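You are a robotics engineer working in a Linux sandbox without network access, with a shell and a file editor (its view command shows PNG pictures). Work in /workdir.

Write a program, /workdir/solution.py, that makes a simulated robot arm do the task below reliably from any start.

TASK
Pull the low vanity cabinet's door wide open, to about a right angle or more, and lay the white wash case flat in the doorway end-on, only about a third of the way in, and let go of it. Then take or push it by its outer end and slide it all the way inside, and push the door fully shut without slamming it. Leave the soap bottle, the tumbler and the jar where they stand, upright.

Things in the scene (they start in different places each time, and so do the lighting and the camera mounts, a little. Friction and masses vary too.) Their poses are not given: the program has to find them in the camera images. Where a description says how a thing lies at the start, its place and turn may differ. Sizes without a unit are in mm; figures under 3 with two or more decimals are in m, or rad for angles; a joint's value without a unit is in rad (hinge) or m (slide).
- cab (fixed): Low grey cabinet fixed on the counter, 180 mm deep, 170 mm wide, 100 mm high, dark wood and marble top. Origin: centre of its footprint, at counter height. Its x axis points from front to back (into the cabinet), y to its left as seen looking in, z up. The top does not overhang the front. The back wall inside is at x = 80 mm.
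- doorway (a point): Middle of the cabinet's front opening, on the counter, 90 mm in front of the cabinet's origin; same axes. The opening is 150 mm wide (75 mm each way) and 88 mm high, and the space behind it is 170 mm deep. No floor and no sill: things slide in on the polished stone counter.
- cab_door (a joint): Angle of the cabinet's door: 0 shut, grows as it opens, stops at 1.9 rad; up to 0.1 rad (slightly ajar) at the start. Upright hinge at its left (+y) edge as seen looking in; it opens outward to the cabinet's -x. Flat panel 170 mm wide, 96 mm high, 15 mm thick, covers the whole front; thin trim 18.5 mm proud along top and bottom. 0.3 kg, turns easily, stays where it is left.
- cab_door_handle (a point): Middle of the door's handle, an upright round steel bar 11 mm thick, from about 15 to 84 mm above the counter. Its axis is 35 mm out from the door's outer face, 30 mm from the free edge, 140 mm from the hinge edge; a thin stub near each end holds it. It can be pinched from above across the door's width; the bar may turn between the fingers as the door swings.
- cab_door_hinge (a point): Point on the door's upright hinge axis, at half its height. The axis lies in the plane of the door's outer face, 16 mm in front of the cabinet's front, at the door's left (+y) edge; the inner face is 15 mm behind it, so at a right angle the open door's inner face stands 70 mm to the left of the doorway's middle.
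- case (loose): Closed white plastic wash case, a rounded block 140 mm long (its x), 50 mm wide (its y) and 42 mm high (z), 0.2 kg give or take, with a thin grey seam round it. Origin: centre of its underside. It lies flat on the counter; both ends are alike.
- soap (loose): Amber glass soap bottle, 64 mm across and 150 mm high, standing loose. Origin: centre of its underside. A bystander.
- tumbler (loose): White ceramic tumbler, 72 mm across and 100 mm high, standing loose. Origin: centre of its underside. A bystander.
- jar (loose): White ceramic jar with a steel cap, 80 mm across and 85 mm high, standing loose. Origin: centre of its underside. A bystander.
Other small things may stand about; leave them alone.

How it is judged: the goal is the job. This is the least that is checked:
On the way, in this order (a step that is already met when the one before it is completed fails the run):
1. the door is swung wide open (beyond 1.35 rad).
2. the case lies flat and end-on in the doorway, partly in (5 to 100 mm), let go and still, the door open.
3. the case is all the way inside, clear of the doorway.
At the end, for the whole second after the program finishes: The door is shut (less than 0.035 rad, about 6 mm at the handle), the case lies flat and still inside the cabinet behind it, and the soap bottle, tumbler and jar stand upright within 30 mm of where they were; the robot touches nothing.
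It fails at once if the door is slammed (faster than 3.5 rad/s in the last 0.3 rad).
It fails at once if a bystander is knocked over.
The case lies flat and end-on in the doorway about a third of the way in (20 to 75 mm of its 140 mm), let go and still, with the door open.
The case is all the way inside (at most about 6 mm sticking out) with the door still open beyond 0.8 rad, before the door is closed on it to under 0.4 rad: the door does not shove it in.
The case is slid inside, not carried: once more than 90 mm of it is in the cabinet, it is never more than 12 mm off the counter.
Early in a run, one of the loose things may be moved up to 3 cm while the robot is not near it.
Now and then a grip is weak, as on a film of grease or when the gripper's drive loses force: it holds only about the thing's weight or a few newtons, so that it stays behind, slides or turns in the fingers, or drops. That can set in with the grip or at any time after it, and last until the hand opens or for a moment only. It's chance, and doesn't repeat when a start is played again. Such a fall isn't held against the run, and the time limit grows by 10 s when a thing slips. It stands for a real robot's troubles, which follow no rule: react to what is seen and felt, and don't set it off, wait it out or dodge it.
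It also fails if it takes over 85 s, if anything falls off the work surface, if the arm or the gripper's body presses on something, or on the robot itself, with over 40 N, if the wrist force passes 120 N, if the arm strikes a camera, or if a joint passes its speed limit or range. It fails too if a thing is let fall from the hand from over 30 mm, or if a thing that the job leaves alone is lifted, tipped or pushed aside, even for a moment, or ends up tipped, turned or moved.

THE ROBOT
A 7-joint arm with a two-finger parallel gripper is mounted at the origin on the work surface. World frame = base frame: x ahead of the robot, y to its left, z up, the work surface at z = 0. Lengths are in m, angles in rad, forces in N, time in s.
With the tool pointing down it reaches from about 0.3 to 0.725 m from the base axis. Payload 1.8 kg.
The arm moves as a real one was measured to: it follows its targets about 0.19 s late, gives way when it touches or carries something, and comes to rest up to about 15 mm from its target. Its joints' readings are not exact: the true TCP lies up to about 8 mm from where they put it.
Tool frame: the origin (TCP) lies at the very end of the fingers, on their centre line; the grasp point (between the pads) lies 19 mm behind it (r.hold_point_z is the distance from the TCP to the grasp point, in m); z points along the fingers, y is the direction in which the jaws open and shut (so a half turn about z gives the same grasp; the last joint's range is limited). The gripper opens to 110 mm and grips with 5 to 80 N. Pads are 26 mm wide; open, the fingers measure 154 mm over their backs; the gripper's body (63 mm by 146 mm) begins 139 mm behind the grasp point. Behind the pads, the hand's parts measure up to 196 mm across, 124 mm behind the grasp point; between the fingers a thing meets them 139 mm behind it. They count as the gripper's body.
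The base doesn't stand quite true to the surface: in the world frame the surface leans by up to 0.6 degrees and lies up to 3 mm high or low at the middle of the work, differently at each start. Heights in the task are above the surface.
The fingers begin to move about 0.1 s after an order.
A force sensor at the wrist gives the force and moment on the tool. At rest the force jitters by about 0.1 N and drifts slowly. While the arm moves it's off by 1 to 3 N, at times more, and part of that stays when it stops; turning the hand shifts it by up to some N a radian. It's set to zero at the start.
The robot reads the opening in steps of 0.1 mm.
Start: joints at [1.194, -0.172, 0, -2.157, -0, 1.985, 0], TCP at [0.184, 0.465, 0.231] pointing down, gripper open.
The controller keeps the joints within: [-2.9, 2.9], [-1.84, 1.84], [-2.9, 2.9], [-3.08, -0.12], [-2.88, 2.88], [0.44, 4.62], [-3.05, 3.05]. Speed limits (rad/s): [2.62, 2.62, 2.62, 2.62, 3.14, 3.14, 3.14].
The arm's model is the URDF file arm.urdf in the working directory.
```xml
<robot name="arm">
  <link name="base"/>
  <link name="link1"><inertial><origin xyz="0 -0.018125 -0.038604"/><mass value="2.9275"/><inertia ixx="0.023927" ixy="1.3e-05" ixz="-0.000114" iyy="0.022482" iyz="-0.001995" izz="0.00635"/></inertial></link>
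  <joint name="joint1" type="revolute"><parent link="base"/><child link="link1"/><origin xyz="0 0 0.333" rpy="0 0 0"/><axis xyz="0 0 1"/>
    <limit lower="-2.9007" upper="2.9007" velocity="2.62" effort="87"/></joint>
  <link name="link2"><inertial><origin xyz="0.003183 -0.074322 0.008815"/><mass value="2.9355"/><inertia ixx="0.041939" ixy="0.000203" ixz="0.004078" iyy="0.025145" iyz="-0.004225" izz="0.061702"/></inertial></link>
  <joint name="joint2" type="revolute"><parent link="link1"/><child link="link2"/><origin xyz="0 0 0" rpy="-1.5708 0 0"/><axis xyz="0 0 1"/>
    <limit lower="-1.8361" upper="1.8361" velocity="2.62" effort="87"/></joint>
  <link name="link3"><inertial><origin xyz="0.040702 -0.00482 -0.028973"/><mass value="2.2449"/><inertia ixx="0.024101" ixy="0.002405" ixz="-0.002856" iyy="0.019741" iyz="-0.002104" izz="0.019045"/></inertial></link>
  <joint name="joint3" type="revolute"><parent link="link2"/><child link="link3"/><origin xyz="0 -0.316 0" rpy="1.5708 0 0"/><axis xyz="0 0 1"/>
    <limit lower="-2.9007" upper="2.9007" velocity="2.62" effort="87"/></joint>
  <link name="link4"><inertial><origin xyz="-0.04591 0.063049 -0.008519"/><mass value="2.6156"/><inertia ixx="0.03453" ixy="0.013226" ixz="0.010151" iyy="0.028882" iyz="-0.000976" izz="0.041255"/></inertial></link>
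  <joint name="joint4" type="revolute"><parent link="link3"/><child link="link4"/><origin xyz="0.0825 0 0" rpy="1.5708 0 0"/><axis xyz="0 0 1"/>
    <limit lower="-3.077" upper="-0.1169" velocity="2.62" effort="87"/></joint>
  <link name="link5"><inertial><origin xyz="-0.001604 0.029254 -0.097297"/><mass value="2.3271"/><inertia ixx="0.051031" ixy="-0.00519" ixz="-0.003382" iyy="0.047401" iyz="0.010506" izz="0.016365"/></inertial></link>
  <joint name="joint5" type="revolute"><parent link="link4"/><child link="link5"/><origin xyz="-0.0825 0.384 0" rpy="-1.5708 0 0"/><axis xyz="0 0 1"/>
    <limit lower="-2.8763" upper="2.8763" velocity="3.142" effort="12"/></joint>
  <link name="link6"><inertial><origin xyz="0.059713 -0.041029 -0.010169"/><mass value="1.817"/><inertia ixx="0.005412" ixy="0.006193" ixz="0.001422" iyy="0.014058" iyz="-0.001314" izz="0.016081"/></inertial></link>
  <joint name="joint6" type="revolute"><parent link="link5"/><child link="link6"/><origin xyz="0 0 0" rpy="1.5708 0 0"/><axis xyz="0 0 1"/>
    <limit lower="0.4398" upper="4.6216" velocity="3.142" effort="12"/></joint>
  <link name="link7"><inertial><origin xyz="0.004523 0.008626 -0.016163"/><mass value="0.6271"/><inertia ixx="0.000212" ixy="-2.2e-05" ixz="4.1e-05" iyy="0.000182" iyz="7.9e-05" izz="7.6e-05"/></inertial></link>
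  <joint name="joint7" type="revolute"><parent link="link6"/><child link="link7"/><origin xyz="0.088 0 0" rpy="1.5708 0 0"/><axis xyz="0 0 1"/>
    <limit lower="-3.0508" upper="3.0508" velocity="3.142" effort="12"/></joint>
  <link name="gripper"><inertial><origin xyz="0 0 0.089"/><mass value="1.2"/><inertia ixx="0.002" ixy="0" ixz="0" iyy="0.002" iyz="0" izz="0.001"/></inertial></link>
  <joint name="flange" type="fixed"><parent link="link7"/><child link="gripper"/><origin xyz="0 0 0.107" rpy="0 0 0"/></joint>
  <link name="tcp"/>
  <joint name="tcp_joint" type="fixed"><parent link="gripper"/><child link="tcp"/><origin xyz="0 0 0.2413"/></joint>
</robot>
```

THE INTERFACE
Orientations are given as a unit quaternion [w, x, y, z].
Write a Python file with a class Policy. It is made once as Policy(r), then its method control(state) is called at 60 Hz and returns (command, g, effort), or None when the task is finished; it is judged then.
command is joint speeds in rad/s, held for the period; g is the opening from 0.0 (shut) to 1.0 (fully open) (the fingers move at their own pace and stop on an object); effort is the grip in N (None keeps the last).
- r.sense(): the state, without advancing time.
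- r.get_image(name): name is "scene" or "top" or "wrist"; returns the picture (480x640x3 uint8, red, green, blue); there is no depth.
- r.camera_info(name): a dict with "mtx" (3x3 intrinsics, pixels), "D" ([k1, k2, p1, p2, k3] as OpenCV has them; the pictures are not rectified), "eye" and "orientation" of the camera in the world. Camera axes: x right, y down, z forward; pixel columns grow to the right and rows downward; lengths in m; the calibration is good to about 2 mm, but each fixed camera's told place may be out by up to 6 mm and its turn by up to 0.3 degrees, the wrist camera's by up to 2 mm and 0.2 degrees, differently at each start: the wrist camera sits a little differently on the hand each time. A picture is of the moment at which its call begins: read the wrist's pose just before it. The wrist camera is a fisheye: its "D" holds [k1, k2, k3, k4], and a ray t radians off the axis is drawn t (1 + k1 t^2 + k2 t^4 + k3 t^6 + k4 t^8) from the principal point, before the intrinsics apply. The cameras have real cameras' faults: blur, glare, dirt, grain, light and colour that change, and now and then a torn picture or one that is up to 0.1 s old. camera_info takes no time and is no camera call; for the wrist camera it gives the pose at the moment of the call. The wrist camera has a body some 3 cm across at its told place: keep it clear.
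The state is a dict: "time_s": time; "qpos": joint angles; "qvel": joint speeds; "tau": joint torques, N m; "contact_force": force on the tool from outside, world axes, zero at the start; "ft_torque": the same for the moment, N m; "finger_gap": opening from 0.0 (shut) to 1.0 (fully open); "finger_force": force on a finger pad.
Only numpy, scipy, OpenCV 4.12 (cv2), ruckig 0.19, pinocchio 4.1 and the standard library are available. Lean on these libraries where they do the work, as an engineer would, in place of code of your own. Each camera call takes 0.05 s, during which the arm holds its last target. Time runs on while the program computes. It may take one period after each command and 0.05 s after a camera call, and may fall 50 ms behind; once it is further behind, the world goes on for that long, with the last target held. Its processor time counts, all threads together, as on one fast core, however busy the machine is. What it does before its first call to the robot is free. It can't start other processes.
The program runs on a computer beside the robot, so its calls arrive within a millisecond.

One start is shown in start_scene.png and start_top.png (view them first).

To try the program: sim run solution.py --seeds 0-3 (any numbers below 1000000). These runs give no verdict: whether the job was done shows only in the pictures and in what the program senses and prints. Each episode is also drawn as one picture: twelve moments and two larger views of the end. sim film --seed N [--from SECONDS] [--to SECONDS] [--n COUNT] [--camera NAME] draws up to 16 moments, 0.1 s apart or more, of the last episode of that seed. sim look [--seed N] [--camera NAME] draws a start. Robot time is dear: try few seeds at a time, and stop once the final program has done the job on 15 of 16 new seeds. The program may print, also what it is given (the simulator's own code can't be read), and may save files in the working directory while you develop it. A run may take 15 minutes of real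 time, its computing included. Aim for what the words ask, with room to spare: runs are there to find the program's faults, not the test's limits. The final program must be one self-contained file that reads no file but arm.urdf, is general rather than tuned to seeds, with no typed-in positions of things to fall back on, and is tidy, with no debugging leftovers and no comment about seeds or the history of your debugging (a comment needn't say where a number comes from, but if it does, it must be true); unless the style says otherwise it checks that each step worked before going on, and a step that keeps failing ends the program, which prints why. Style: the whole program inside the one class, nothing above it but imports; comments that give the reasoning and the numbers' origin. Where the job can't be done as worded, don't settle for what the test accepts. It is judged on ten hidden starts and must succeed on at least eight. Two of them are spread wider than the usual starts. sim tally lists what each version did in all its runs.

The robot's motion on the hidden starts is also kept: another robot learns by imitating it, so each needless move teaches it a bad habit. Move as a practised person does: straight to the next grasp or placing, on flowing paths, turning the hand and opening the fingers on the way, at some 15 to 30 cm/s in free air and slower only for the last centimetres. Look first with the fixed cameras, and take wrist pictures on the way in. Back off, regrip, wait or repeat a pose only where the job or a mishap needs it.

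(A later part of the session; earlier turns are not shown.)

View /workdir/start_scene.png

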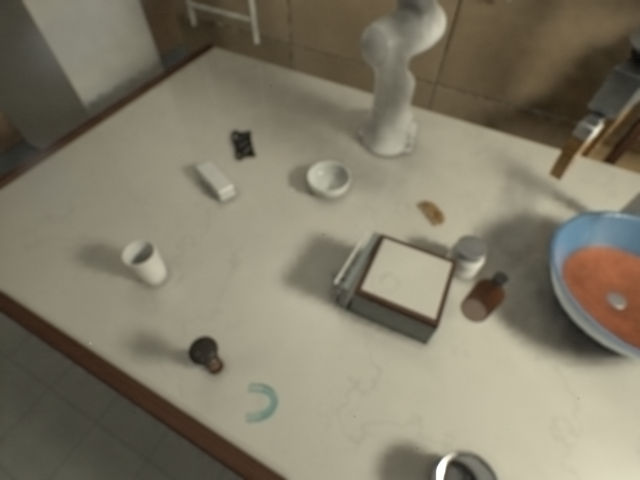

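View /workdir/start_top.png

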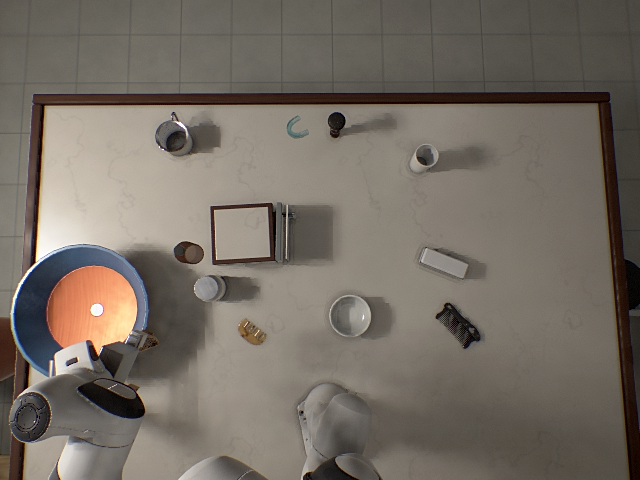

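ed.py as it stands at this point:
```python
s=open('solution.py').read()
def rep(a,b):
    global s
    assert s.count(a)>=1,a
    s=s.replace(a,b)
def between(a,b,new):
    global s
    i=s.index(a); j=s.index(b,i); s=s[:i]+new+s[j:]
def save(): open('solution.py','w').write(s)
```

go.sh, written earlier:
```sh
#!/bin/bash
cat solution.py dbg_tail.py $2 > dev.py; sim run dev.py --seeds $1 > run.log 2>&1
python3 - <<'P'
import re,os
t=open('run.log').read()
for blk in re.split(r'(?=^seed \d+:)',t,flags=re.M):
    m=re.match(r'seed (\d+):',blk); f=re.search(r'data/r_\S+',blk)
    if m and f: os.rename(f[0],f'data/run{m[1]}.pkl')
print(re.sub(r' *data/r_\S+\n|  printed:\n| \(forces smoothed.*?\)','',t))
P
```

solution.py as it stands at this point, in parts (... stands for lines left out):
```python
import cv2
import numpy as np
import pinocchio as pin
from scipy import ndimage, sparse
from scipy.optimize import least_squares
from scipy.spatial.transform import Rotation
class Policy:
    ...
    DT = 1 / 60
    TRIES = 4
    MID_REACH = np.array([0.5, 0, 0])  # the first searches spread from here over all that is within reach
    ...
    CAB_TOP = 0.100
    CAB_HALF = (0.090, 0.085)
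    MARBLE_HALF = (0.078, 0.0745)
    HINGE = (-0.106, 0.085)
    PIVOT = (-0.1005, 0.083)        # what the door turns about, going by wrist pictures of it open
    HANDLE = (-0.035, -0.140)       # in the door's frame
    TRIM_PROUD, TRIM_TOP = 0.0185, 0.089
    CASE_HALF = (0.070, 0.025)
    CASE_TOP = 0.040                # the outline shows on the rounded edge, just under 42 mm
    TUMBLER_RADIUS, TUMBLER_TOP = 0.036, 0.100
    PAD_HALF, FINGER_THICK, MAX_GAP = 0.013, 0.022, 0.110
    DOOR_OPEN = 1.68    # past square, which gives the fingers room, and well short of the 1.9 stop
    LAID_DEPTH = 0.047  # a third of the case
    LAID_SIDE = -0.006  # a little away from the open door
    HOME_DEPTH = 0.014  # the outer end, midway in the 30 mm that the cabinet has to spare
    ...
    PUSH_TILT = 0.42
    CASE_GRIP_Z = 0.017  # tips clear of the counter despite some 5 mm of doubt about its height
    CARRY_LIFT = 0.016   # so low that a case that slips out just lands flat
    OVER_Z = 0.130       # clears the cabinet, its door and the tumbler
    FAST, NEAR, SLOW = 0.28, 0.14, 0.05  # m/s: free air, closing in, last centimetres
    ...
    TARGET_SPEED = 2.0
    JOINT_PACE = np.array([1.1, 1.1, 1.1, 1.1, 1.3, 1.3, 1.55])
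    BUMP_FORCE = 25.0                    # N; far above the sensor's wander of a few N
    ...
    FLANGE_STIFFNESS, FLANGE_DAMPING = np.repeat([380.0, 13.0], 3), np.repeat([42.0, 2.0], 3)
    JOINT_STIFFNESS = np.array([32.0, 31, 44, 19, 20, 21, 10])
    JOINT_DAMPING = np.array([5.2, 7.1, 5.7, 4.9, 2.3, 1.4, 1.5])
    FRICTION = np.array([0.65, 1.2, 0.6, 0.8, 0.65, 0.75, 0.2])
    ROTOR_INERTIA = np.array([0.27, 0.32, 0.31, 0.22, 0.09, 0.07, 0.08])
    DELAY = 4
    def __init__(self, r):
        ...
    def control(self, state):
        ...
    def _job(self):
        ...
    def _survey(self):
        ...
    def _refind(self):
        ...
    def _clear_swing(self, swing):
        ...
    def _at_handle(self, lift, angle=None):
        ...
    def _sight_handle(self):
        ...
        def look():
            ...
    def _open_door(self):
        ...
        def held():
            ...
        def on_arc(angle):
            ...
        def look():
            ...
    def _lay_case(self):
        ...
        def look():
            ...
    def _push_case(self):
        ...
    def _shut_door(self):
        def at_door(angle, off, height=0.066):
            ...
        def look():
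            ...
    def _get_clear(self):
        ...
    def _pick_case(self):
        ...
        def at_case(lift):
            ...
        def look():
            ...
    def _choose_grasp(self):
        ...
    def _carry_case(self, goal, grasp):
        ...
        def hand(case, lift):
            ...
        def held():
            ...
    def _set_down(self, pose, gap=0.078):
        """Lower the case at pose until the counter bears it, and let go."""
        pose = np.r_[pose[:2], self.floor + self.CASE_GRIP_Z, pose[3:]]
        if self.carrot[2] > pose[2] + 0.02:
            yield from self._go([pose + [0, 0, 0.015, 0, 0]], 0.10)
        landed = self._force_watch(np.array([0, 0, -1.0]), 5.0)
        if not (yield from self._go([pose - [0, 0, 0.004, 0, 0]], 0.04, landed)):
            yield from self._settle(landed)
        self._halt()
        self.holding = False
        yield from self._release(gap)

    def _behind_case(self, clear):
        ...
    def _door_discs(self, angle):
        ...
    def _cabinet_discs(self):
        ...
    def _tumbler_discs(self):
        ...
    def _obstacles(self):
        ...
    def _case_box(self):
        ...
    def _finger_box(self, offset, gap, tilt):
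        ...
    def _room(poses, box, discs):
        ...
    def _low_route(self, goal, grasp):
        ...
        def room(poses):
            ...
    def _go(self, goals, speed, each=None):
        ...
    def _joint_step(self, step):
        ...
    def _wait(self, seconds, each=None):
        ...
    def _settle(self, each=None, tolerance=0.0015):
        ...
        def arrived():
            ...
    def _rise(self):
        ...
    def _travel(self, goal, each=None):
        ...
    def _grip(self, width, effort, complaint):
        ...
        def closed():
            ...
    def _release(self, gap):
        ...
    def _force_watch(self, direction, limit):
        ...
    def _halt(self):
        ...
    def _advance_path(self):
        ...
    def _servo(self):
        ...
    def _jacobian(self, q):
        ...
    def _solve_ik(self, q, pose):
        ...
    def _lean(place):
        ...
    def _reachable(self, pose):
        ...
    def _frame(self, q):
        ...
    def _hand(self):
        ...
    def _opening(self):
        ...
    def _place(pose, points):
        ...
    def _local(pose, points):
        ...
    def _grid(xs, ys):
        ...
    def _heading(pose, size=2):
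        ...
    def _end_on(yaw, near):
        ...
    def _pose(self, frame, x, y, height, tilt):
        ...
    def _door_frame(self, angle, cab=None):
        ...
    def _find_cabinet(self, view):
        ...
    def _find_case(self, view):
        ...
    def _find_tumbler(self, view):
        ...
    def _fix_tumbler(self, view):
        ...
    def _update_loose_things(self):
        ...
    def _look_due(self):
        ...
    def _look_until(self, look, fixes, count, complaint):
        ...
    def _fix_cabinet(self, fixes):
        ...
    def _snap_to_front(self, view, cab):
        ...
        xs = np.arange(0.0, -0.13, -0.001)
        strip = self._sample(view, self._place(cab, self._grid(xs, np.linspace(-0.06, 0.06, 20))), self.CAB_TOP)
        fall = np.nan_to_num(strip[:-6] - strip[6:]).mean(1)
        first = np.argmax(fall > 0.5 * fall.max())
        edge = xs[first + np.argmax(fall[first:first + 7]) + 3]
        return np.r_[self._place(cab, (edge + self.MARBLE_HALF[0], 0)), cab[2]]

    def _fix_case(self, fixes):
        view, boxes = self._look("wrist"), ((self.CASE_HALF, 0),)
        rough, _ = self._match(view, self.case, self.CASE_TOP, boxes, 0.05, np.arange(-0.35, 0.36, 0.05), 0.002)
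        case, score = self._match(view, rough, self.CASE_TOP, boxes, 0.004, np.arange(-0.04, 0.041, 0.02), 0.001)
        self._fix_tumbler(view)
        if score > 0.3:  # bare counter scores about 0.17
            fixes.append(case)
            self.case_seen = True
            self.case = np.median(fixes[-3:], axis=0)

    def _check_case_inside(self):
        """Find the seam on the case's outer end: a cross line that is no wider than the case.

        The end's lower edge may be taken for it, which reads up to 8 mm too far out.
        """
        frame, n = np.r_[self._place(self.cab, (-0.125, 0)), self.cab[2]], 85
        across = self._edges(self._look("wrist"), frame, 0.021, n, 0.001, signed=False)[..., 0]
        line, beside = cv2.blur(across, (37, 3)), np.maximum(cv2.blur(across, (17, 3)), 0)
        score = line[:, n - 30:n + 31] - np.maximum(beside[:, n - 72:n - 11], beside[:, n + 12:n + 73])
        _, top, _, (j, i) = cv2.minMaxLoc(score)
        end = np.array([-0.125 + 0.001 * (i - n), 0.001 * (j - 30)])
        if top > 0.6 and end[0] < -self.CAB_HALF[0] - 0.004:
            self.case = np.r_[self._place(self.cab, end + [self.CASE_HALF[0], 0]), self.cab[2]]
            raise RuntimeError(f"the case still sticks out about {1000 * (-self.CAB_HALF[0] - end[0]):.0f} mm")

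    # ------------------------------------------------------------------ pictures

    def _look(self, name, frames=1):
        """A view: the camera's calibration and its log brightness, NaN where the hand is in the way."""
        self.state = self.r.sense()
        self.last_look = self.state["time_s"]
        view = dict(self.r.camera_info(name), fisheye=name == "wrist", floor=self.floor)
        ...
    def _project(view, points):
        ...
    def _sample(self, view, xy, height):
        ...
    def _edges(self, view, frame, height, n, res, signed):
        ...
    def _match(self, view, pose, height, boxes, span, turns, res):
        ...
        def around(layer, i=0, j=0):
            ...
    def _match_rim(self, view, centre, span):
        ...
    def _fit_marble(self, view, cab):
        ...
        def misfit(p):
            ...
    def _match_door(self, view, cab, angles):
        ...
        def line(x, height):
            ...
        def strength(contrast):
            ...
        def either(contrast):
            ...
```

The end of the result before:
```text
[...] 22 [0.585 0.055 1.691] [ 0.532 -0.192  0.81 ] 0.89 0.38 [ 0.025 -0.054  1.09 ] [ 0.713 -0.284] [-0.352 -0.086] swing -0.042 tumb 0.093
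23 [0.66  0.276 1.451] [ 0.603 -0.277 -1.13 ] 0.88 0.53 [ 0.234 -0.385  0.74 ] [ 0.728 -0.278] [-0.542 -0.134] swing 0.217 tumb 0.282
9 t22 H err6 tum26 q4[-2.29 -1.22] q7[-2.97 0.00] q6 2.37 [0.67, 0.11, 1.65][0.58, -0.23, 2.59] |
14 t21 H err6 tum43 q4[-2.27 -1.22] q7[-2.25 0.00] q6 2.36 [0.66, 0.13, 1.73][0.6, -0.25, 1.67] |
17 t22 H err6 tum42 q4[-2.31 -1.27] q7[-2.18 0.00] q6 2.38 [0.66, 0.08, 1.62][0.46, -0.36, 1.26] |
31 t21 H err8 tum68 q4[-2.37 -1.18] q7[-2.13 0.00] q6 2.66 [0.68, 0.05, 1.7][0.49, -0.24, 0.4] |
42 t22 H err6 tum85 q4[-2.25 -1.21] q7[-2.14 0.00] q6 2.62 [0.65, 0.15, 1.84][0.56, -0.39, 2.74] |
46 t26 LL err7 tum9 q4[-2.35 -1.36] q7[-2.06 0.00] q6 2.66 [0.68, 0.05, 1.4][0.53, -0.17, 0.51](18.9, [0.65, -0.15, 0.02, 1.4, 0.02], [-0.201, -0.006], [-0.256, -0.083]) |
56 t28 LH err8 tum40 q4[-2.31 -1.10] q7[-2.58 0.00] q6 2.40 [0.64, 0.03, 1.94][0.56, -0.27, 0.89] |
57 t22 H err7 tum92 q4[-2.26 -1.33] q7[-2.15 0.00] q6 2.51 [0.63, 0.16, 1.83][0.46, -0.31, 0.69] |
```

```bash
cd /workdir && sim run solution.py --seeds 100-103
```

```text
seed 100: ran (21.99 s, 0.26 s of it while the program computed)
  peaks (forces smoothed over 0.04 s; joint_speed as a share of its limit): {'wrist_N': 7.02, 'joint_speed': 0.51}
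  printed:
    Done: the case is inside and the door is shut.
seed 101: ran (27.18 s, 0.28 s of it while the program computed)
  peaks (forces smoothed over 0.04 s; joint_speed as a share of its limit): {'wrist_N': 6.94, 'joint_speed': 0.51}
  printed:
    Done: the case is inside and the door is shut.
seed 102: ran (27.36 s, 0.28 s of it while the program computed)
  peaks (forces smoothed over 0.04 s; joint_speed as a share of its limit): {'wrist_N': 9.59, 'joint_speed': 0.52}
  printed:
    14.8 s, laying the case in the doorway: the case lies 24 mm in, -7 mm aside, 0.04 rad askew
    Done: the case is inside and the door is shut.
seed 103: ran (22.64 s, 0.26 s of it while the program computed)
  peaks (forces smoothed over 0.04 s; joint_speed as a share of its limit): {'wrist_N': 7.95, 'joint_speed': 0.5}
  printed:
    Done: the case is inside and the door is shut.
seed 100 drawn, picture: /workdir/pics/film_52_100.png
seed 101 drawn, picture: /workdir/pics/film_52_101.png
seed 102 drawn, picture: /workdir/pics/film_52_102.png
seed 103 drawn, picture: /workdir/pics/film_52_103.png
4 run
```

View /workdir/pics/film_52_102.png

View /workdir/pics/film_52_101.png

```bash
cd /workdir && sim film --seed 102 --from 9.5 --to 17 --n 16 --camera wrist; sim film --seed 102 --from 9.5 --to 17 --n 16
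```

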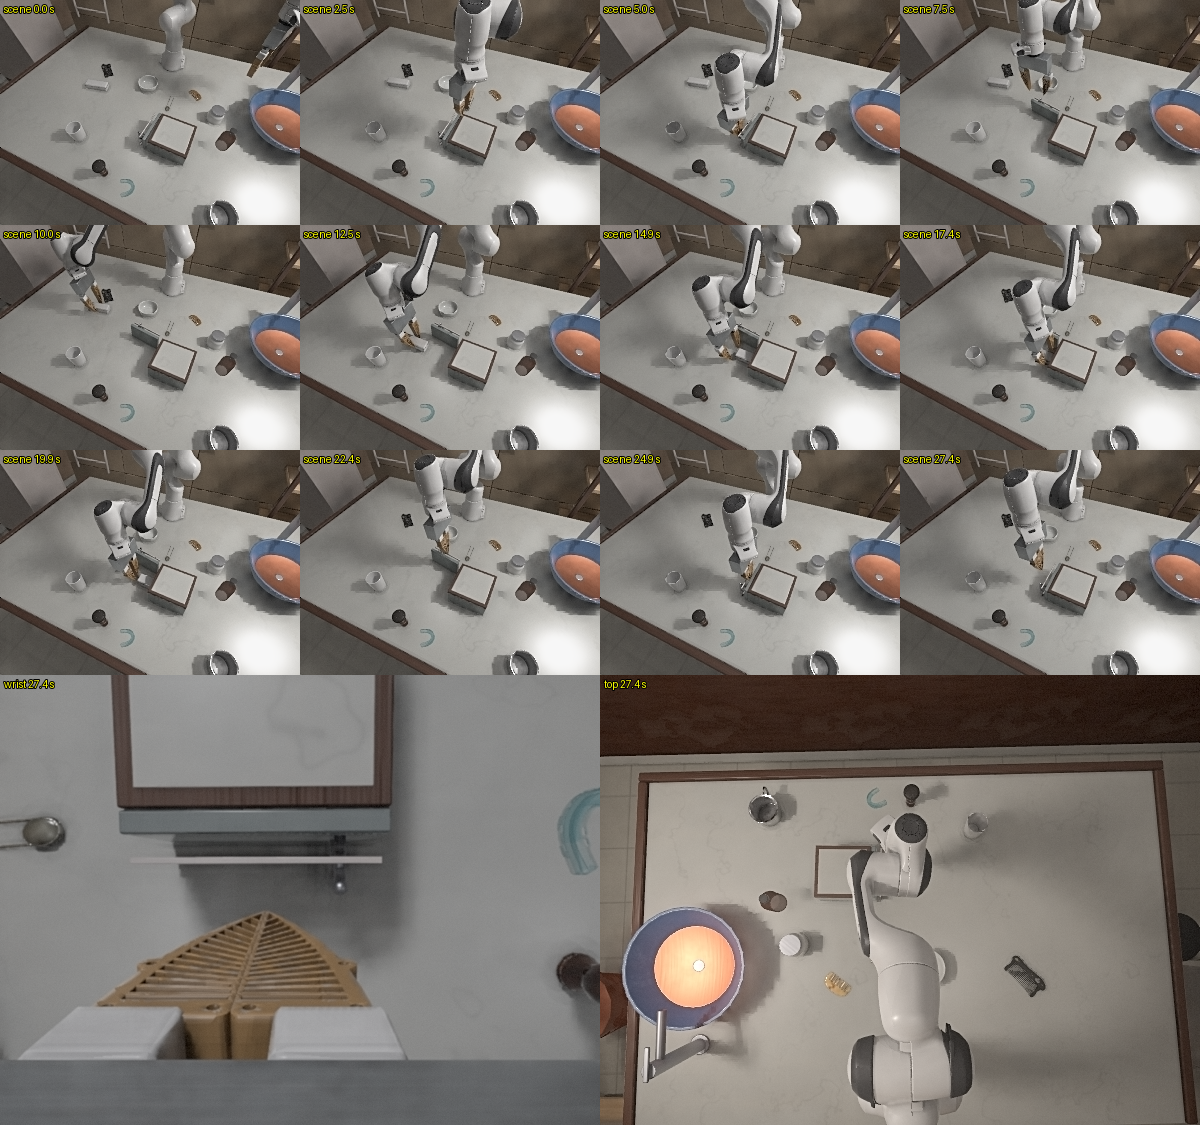

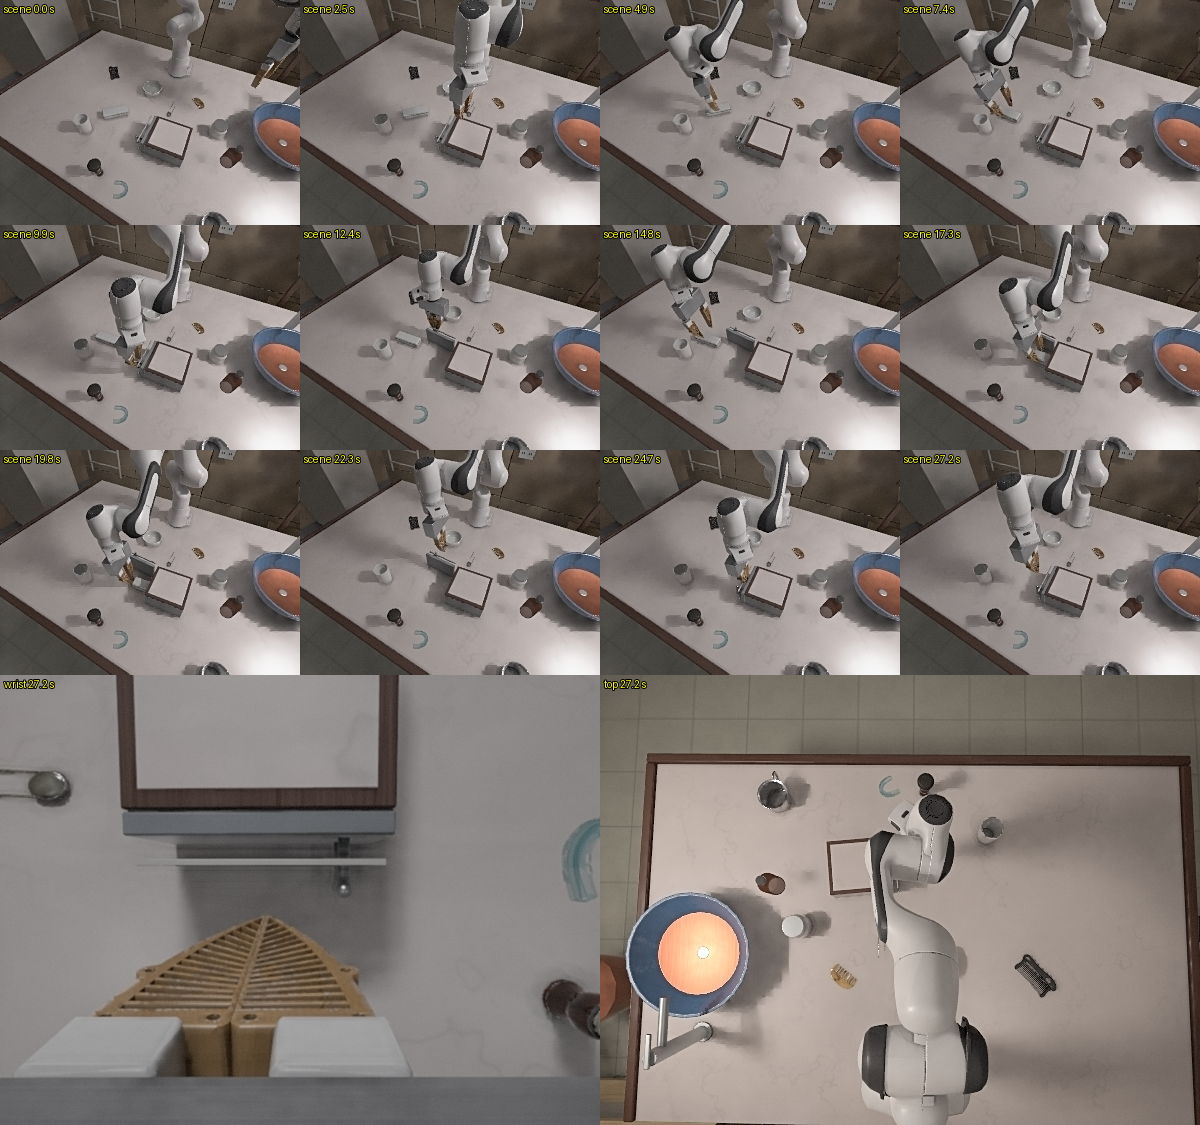

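```text
picture: /workdir/pics/part_4_102.png
picture: /workdir/pics/part_5_102.png
```

View /workdir/pics/part_4_102.png

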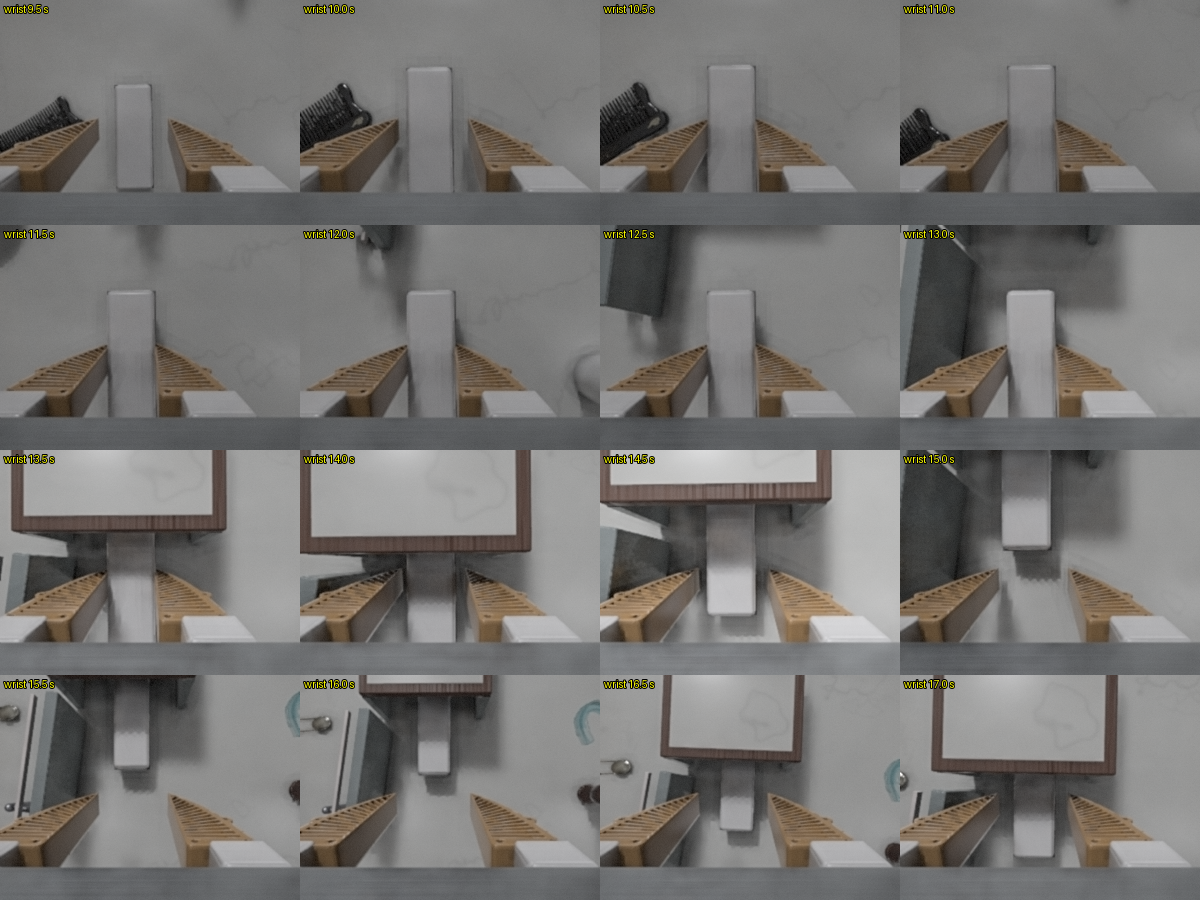

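```bash
cd /workdir && ./go.sh 102-102 && python3 show.py 102 | grep -v tumbler | head -70; cat show.py; cat replay.py; ls data/run*.pkl
```

```text
seed 102: ran (24.0 s, 0.23 s of it while the program computed)
  peaks: {'wrist_N': 6.59, 'joint_speed': 0.52}
    Done: the case is inside and the door is shut.
seed 102 drawn, picture: /workdir/pics/film_53_102.png
1 run

0.02 >> _open_door
2.75 cab [ 0.5928  0.1945  1.5576 -0.0051  0.075 ] z 0.176 sc 1.4209
2.95 cab [ 0.5924  0.1919  1.5624 -0.0062  0.075 ] z 0.1656 sc 2.0246
3.15 cab [ 0.5929  0.1919  1.563  -0.006   0.075 ] z 0.1495 sc 1.9288
3.30 topcase [ 0.3846 -0.3731 -1.36  ] 0.9038
4.13 >> _grip
6.53 >> _release
6.75 cab [ 0.5928  0.1919  1.5624 -0.006   1.6804] z 0.0497 sc 1.0795
6.95 cab [ 0.5928  0.1919  1.5624 -0.006   1.6754] z 0.0509 sc 1.0396
7.08 topcase [ 0.3846 -0.3731 -1.36  ] 0.7699
7.08 >> _pick_case
8.80 case [ 0.3847 -0.3547  1.7816] [-0.5484  0.2034] z 0.1245 sc 0.5941
9.00 case [ 0.3873 -0.3715  1.8016] [-0.5568  0.2021] z 0.1235 sc 0.8874
9.20 case [ 0.3845 -0.3747  1.7916] [-0.5652  0.2033] z 0.1106 sc 0.9096
9.90 >> _grip
10.43 >> _carry_case
10.43 route [0.    0.078 0.2  ] 0.042
13.32 >> _set_down
14.55 >> _release
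15.22 case [0.5958 0.0789 1.5624] [-0.113 -0.004] z 0.0091 sc 0.4784
15.42 case [0.598  0.0329 1.6624] [-0.136  -0.0053] z 0.011 sc 0.549
15.60 >> _push_case
18.47 >> _shut_door
22.37 cab [ 0.5922  0.1945  1.5669 -0.0062  0.005 ] z 0.0887 sc 2.458
22.57 cab [ 0.5925  0.1946  1.5661 -0.0065  0.01  ] z 0.1151 sc 2.4726
import sys; from util import *
np.set_printoptions(precision=1,suppress=True,linewidth=200)
L,V,EV=pickle.load(open(f'data/run{sys.argv[1]}.pkl','rb'))
print('\n'.join(EV))
if len(sys.argv)>2:
    for l in L[::int(sys.argv[2])]: print('%.2f'%l[0],l[1:4]*1000,'err',(l[6:9]-l[1:4])*1000,(l[9:11]-l[4:6])*57.3,'F',l[11:14],'gap %.1f ff %.1f'%(l[14]*1000,l[15]))
im=[]
for v in V:
    if v['name']=='wrist':
        i=cv2.resize(v['img'][...,::-1],(320,240),interpolation=cv2.INTER_AREA); cv2.putText(i,'%.2f'%v['st']['time_s'],(4,232),0,.6,(0,255,255),2); im.append(i)
while len(im)%6: im.append(im[0]*0)
cv2.imwrite('m.png',np.vstack([np.hstack(im[i:i+6]) for i in range(0,len(im),6)]))
from util import *
from solution import Policy
import time,sys
np.set_printoptions(precision=4,suppress=True,linewidth=200)
class R:
    hold_point_z=.0189
    def __init__(s,v): s.v=v
    def sense(s): return s.v['st']
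    def camera_info(s,n): return s.v['info']
    def get_image(s,n): return s.v['img']
def mk(v):
    P=Policy(R(v)); P.cab,P.door,P.floor,P.case=v['cab'],v['door'],v['floor'],v['case']; return P
if __name__=='__main__':
  L,V,EV=pickle.load(open('data/run1.pkl','rb')); V=[v for v in V if v['name']=='wrist']
  for v in V:
    P=mk(v); P.cab,P.door,P.floor=V[0]['cab'],.03,0; f=[]; t=time.time(); P._fix_cabinet(f); t=time.time()-t
    print(f,'%.3f'%t,P._match_door(P._look('wrist'),P.cab,np.array([P.door]))[1])
data/run0.pkl
data/run1.pkl
data/run10.pkl
data/run102.pkl
data/run11.pkl
data/run12.pkl
data/run13.pkl
data/run14.pkl
data/run15.pkl
data/run2.pkl
data/run22.pkl
data/run3.pkl
data/run4.pkl
data/run5.pkl
data/run6.pkl
data/run7.pkl
data/run8.pkl
data/run9.pkl
```

```bash
cd /workdir && python3 show.py 102 6 | awk '$1>13.2 && $1<15.7 && /err/'; cat > dw.py <<'E'
from replay import *
import glob
rows=[];D=[]
for f in sorted(glob.glob('data/run*.pkl')):
    L,V,EV=pickle.load(open(f,'rb'))
    vs=[v for v in V if v['name']=='wrist' and v['step']=='_set_down']
    prev=None
    for v in vs:
        P=mk(v)
        if np.abs(P._local(P.cab,P.case[:2])[0]+.113)>.03: continue
        D.append((f,v))
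        view=P._look('wrist'); fr=np.r_[P._place(P.cab,(-.113,-.006)),P.cab[2]]
        g=P._sample(view,P._place(fr,P._grid(np.arange(.04,-.14,-.001),np.arange(.06,-.06,-.001))),.04)
        g=np.nan_to_num(np.exp(g)); g=np.clip(g/np.percentile(g,99)*255,0,255).astype(np.uint8)
        fx=[]; P.case=fr.copy(); P.tumbler=None; P._fix_case(fx)
        r=np.r_[P._local(fr,fx[0][:2])*1000,(fx[0][2]-fr[2])*100] if fx else None
        print(f,'%.2f'%v['st']['time_s'],(P._local(P.cab,P._hand()[:2])[0]*1000).round(),None if r is None else r.round(1))
        g=cv2.cvtColor(g,8); cv2.putText(g,f[8:-4],(2,14),0,.5,(0,255,255),1); cv2.line(g,(0,110),(12,110),(0,0,255)); rows.append(g)
while len(rows)%12: rows.append(rows[0]*0)
cv2.imwrite('m.png',np.vstack([np.hstack(rows[i:i+12]) for i in range(0,len(rows),12)]))
pickle.dump(D,open('data/dw.pkl','wb'))
E
python3 dw.py
```

View /workdir/m.png

```text
13.28 [597.4  32.6  27. ] err [-0.  12.7 -0.2] [-0.1  0. ] F [ 0.4 -0.4 -0.5] gap 48.3 ff 24.1
13.38 [597.5  51.3  26.7] err [ 0.1 10.6 -1.4] [-0.1 -0. ] F [-0.  -0.4 -0.8] gap 48.3 ff 24.1
13.48 [598.1  67.3  25.2] err [-0.4  5.9 -3. ] [-0.1 -0. ] F [ 1.1  0.9 -1. ] gap 48.3 ff 24.1
13.58 [597.9  76.3  20.9] err [-0.1  1.6 -2.9] [-0.1 -0. ] F [-0.7  1.5 -1.2] gap 48.3 ff 24.1
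13.68 [598.1  77.8  16. ] err [-0.3  1.  -2. ] [ 0. -0.] F [ 0.   0.2 -1.5] gap 48.3 ff 24.1
13.78 [598.5  77.8  12.9] err [-0.7  1.1 -2.6] [ 0.2 -0. ] F [-1.  -0.7  2.1] gap 48.3 ff 24.1
13.88 [599.3  78.4  12.6] err [-1.5  0.5 -4.7] [ 0.2 -0.1] F [-0.7 -0.4  2.8] gap 48.3 ff 24.1
13.98 [599.7  78.7  12.1] err [-1.9  0.2 -5. ] [ 0.2 -0.1] F [-0.4 -0.3  2.7] gap 48.5 ff 24.1
14.08 [599.6  78.9  11.4] err [-1.8  0.  -4.4] [ 0.2 -0.1] F [ 0.8 -0.4  2.3] gap 48.5 ff 24.1
14.18 [599.6  78.9  11.4] err [-1.8  0.  -4.4] [ 0.2 -0.1] F [ 0.3 -0.5  2. ] gap 48.5 ff 24.1
14.28 [599.6  78.9  11.3] err [-1.7 -0.  -4.3] [ 0.2 -0.1] F [ 0.6 -0.5  2.6] gap 48.5 ff 24.1
14.38 [599.3  79.1  10.9] err [-1.5 -0.2 -3.9] [ 0.2 -0.1] F [ 0.7 -0.6  2.5] gap 48.5 ff 24.1
14.48 [598.9  79.3  10.1] err [-1.  -0.4 -3.1] [ 0.1 -0. ] F [ 1.  -0.4  2.6] gap 48.5 ff 24.1
14.58 [598.4  79.4   9.2] err [ 0.2 -0.   0.3] [-0.  0.] F [ 1.  -0.1  2.4] gap 48.5 ff 24.1
14.68 [598.3  79.4   9. ] err [ 0.2 -0.1  0.5] [-0.  0.] F [ 0.3  0.  -0. ] gap 53.3 ff 0.0
14.78 [598.3  79.4   9. ] err [ 0.2 -0.2  0.5] [-0.  0.] F [-0.1 -0.1  0.1] gap 74.3 ff 0.0
14.88 [598.4  79.3   9. ] err [ 0.1 -2.   0.5] [-0.  0.] F [0.8 0.2 0. ] gap 77.6 ff 0.4
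14.98 [598.7  77.    9. ] err [-0.3 -6.7  0.6] [0.1 0. ] F [ 0.5  1.6 -0.1] gap 78.0 ff 0.1
15.08 [598.6  68.    8.9] err [-0.4 -9.7  0.9] [ 0. -0.] F [ 0.2  2.  -0.1] gap 78.0 ff 0.0
15.18 [598.3  52.9   9. ] err [-0.3 -8.5  1. ] [ 0.2 -0.1] F [ 0.3 -0.3 -0.1] gap 78.0 ff 0.0
15.33 [598.3  32.1  10.1] err [-0.7 -8.7  0.2] [ 0.1 -0.1] F [-0.6 -1.5  0.2] gap 78.0 ff 0.0
15.48 [598.7  13.1  11.2] err [ -1.9 -10.7  -0.6] [-0.  -0.1] F [-0.5 -0.  -0.1] gap 78.0 ff 0.0
15.58 [597.1  -1.5  11.2] err [-0.6 -9.9 -0.4] [ 0.1 -0.1] F [-0.  -0.1  0.8] gap 78.0 ff 0.0
15.68 [597.4 -16.1  11.2] err [ 0.2 -8.9 -0.3] [-0. -0.] F [ 0.5  0.6 -0.2] gap 78.0 ff 0.0
data/run0.pkl 13.67 -145.0 [-1.  0.  0.]
data/run0.pkl 13.87 -171.0 [-11.   1.   0.]
data/run1.pkl 13.56 -145.0 [ 3.  2. -2.]
data/run1.pkl 13.76 -171.0 [-13.   3.   0.]
data/run10.pkl 13.99 -144.0 [-2.  1.  0.]
data/run10.pkl 14.19 -169.0 [-6.  2.  0.]
data/run102.pkl 15.22 -144.0 [0. 2. 0.]
data/run102.pkl 15.42 -170.0 [-46.2  -0.6  10. ]
data/run11.pkl 14.12 -146.0 [ 1. -0.  2.]
data/run11.pkl 14.32 -170.0 [0. 0. 2.]
data/run12.pkl 13.68 -144.0 [-2.  1.  0.]
data/run12.pkl 13.88 -170.0 [-0.  2. -2.]
data/run13.pkl 13.70 -144.0 [-1.9 -1.1  3. ]
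data/run13.pkl 13.90 -170.0 [-35.   1.  -4.]
data/run14.pkl 13.57 -144.0 [-2.  -0.1  1. ]
data/run14.pkl 13.78 -170.0 [-26.   2.  -2.]
data/run15.pkl 17.38 -145.0 [-43.9   2.9  -4. ]
data/run15.pkl 22.18 -144.0 [8. 2. 0.]
data/run15.pkl 22.38 -169.0 [16.  3.  0.]
data/run2.pkl 13.71 -143.0 [-1.  0.  0.]
data/run2.pkl 13.91 -168.0 [-2.  0.  0.]
data/run22.pkl 19.17 -143.0 [-5.   0.7  1. ]
data/run22.pkl 19.37 -169.0 [-1.  3.  0.]
data/run3.pkl 14.65 -144.0 [3.  0.1 2. ]
data/run3.pkl 14.85 -171.0 [2. 1. 0.]
data/run4.pkl 12.56 -144.0 [-7.  0.  0.]
data/run4.pkl 12.76 -172.0 [-9.  2.  0.]
data/run5.pkl 19.35 -143.0 [-2. -1.  0.]
data/run5.pkl 19.55 -169.0 [0. 1. 0.]
data/run6.pkl 13.83 -144.0 [-6.9 -1.4  3. ]
data/run6.pkl 14.03 -169.0 [-5.  1.  0.]
data/run7.pkl 13.77 -144.0 [1. 1. 0.]
data/run7.pkl 13.97 -169.0 [-3.   1.9  2. ]
data/run8.pkl 13.98 -143.0 [0. 1. 0.]
data/run8.pkl 14.18 -169.0 [ 2.1  1.9 -1. ]
data/run9.pkl 13.93 -146.0 [0. 0. 0.]
data/run9.pkl 14.12 -171.0 [-0.  1.  0.]
```

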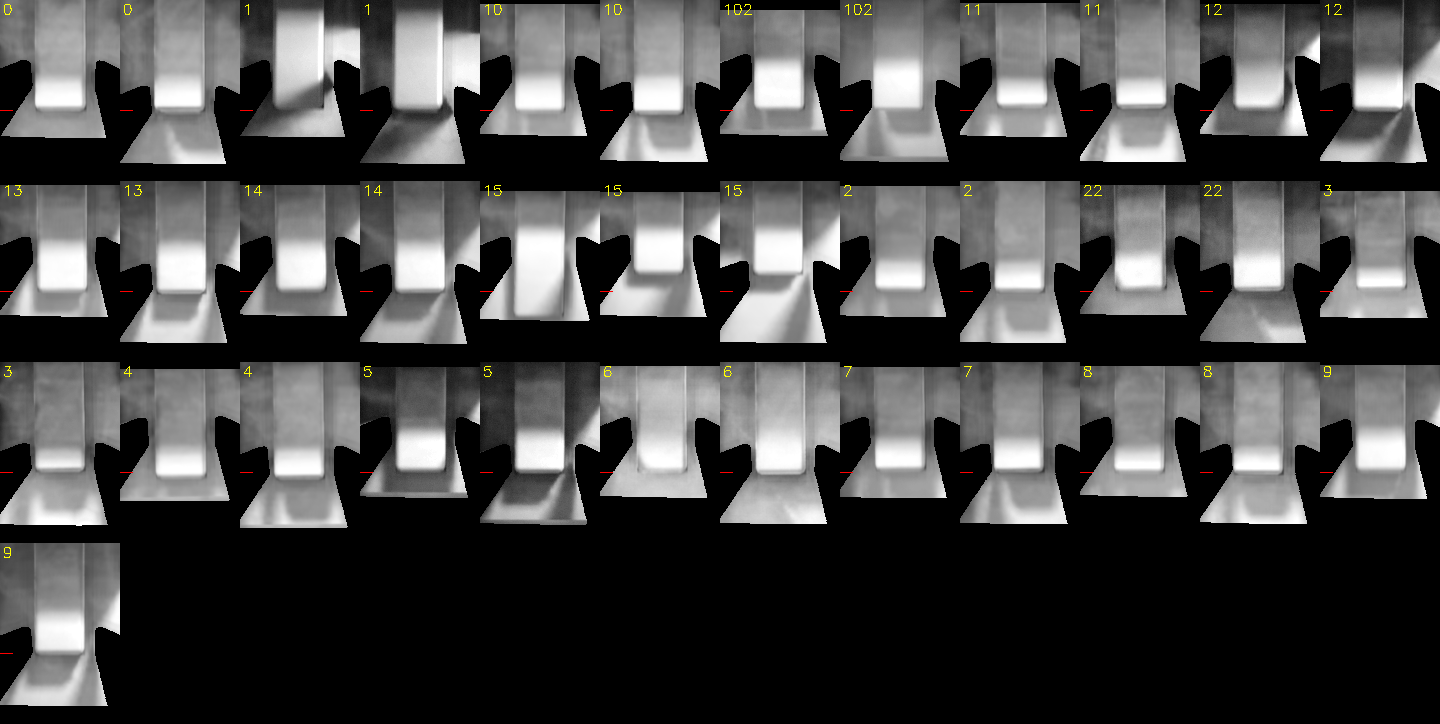

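```bash
cd /workdir && cat > e11.py <<'E'
from ed import *
between("    def _fix_case(self, fixes):","    def _check_case_inside",'''    def _fix_case(self, fixes):
        """Correct the case's pose, and the tumbler's if it shows, from a wrist picture."""
        view, boxes = self._look("wrist"), ((self.CASE_HALF, 0),)
        x, y = self._local(self.cab, self.case[:2])
        in_doorway = x > -self.CAB_HALF[0] - self.CASE_HALF[0] and abs(y) < 0.05
        guess, span = (self._snap_to_end(view, self.case), 0.014) if in_doorway else (self.case, 0.05)
        rough, _ = self._match(view, guess, self.CASE_TOP, boxes, span, np.arange(-0.35, 0.36, 0.05), 0.002)
        case, score = self._match(view, rough, self.CASE_TOP, boxes, 0.004, np.arange(-0.04, 0.041, 0.02), 0.001)
        self._fix_tumbler(view)
        if score > 0.3:  # bare counter scores about 0.17
            fixes.append(self._snap_to_end(view, case) if in_doorway else case)
            self.case_seen = True
            self.case = np.median(fixes[-3:], axis=0)

    def _snap_to_end(self, view, case):
        """Shift case along its length to the step from its light top to its darker outer end.

        In the doorway the far end is hidden, and the outline alone can slip onto the edge of
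        the case's shadow; that step goes from dark to light.
        """
        frame = np.r_[case[:2], self._end_on(case[2], self.cab[2])]
        xs = np.arange(-0.02, -0.13, -0.001)
        strip = self._sample(view, self._place(frame, self._grid(xs, np.linspace(-0.015, 0.015, 12))), self.CASE_TOP)
        fall = np.nan_to_num(strip[:-4] - strip[4:]).mean(1)
        return np.r_[self._place(frame, (xs[np.argmax(fall) + 2] + self.CASE_HALF[0], 0)), case[2]]

''')
rep("""            yield from self._settle(landed)
""","""            yield from self._wait(0.4, landed)  # the hand trails the carrot by less than this
""")
save()
E
python3 e11.py; python3 dw.py | awk '{printf "%s | ", $0; if(NR%2==0) print ""}' | sed 's/data\/run//g'
```

```text
0.pkl 13.67 -145.0 [ 3. -0.  0.] | 0.pkl 13.87 -171.0 [4. 1. 0.] | 
1.pkl 13.56 -145.0 [19.   1.8 -2. ] | 1.pkl 13.76 -171.0 [ 1.  3. -2.] | 
10.pkl 13.99 -144.0 [1. 1. 0.] | 10.pkl 14.19 -169.0 [-1.  2.  0.] | 
102.pkl 15.22 -144.0 [2. 2. 0.] | 102.pkl 15.42 -170.0 [3. 2. 0.] | 
11.pkl 14.12 -146.0 [6.  0.1 2. ] | 11.pkl 14.32 -170.0 [7.  0.1 2. ] | 
12.pkl 13.68 -144.0 [2. 1. 0.] | 12.pkl 13.88 -170.0 [-0.  2. -2.] | 
13.pkl 13.70 -144.0 [ 0.1 -1.   3. ] | 13.pkl 13.90 -170.0 [-2. -0.  2.] | 
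14.pkl 13.57 -144.0 [ 1.  -0.2  1. ] | 14.pkl 13.78 -170.0 [-1.  1.  2.] | 
15.pkl 17.38 -145.0 [-25.    1.1  -2. ] | 15.pkl 22.18 -144.0 [18.  2.  0.] | 
15.pkl 22.38 -169.0 [17.  3.  0.] | 2.pkl 13.71 -143.0 [ 3. -0.  0.] | 
2.pkl 13.91 -168.0 [ 3. -0.  0.] | 22.pkl 19.17 -143.0 [4.  0.6 1. ] | 
22.pkl 19.37 -169.0 [-0.  3.  0.] | 3.pkl 14.65 -144.0 [5.  0.1 2. ] | 
3.pkl 14.85 -171.0 [5. 1. 0.] | 4.pkl 12.56 -144.0 [-3. -0.  0.] | 
4.pkl 12.76 -172.0 [-3.  2.  0.] | 5.pkl 19.35 -143.0 [ 2. -1.  0.] | 
5.pkl 19.55 -169.0 [-0.  1.  0.] | 6.pkl 13.83 -144.0 [ 4.  -0.2  3. ] | 
6.pkl 14.03 -169.0 [-2.  1.  0.] | 7.pkl 13.77 -144.0 [5. 1. 0.] | 
7.pkl 13.97 -169.0 [4.  2.1 2. ] | 8.pkl 13.98 -143.0 [3. 1. 0.] | 
8.pkl 14.18 -169.0 [2. 2. 0.] | 9.pkl 13.93 -146.0 [ 3. -0.  0.] | 
9.pkl 14.12 -171.0 [3. 1. 0.] |
```

```bash
cd /workdir && cat > dw2.py <<'E'
from replay import *
np.set_printoptions(precision=2,suppress=True,linewidth=250)
D=pickle.load(open('data/dw.pkl','rb'))
f,v=D[2]; P=mk(v); view=P._look('wrist'); fr=np.r_[P._place(P.cab,(-.113,-.006)),P.cab[2]]
xs=np.arange(-0.02,-.13,-.001)
s=P._sample(view,P._place(fr,P._grid(xs,np.linspace(-.015,.015,12))),.04)
for x,r in zip(xs[20:64:2],s[20:64:2]): print('%.3f'%x,r)
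print(P._local(fr,P._snap_to_end(view,fr)[:2]))
E
python3 dw2.py
```

```text
-0.040 [3.61 3.63 3.63 3.64 3.66 3.63 3.63 3.64 3.63 3.63 3.63 3.61]
-0.042 [3.49 3.54 3.6  3.62 3.63 3.63 3.63 3.63 3.62 3.63 3.6  3.61]
-0.044 [3.31 3.4  3.48 3.52 3.57 3.58 3.6  3.6  3.6  3.61 3.6  3.61]
-0.046 [3.09 3.22 3.34 3.44 3.48 3.52 3.57 3.57 3.6  3.6  3.6  3.6 ]
-0.048 [2.92 3.04 3.14 3.26 3.36 3.44 3.49 3.52 3.54 3.56 3.57 3.57]
-0.050 [2.87 2.89 2.94 3.12 3.23 3.32 3.39 3.45 3.48 3.52 3.53 3.53]
-0.052 [2.83 2.81 2.87 2.93 3.07 3.2  3.28 3.36 3.4  3.46 3.46 3.49]
-0.054 [2.75 2.75 2.8  2.87 2.93 3.05 3.13 3.23 3.32 3.39 3.42 3.45]
-0.056 [2.74 2.75 2.72 2.77 2.87 2.96 3.04 3.13 3.23 3.31 3.34 3.39]
-0.058 [2.75 2.77 2.74 2.75 2.81 2.82 2.93 3.04 3.14 3.22 3.28 3.32]
-0.060 [2.81 2.75 2.75 2.73 2.81 2.82 2.88 2.96 3.03 3.11 3.17 3.23]
-0.062 [2.72 2.74 2.73 2.72 2.72 2.78 2.8  2.91 2.96 2.97 3.08 3.12]
-0.064 [2.73 2.79 2.69 2.75 2.75 2.75 2.82 2.87 2.85 2.89 2.91 3.01]
-0.066 [2.76 2.78 2.76 2.77 2.76 2.77 2.81 2.81 2.83 2.86 2.86 2.91]
-0.068 [3.06 2.99 2.95 2.87 2.81 2.81 2.81 2.75 2.63 2.67 2.66 2.72]
-0.070 [3.34 3.21 3.14 3.03 2.94 2.84 2.77 2.69 2.53 2.48 2.45 2.45]
-0.072 [3.46 3.39 3.3  3.21 3.12 2.99 2.91 2.78 2.71 2.54 2.49 2.49]
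-0.074 [3.49 3.44 3.35 3.29 3.2  3.09 2.98 2.93 2.82 2.75 2.62 2.57]
-0.076 [3.52 3.52 3.46 3.43 3.33 3.23 3.15 3.06 3.03 2.95 2.81 2.69]
-0.078 [3.58 3.57 3.55 3.49 3.43 3.39 3.26 3.21 3.14 3.08 2.97 2.88]
-0.080 [3.63 3.6  3.58 3.57 3.52 3.46 3.39 3.29 3.28 3.22 3.09 3.03]
-0.082 [3.64 3.63 3.62 3.6  3.56 3.52 3.45 3.39 3.35 3.24 3.14 3.09]
[ 0.02 -0.  ]
```

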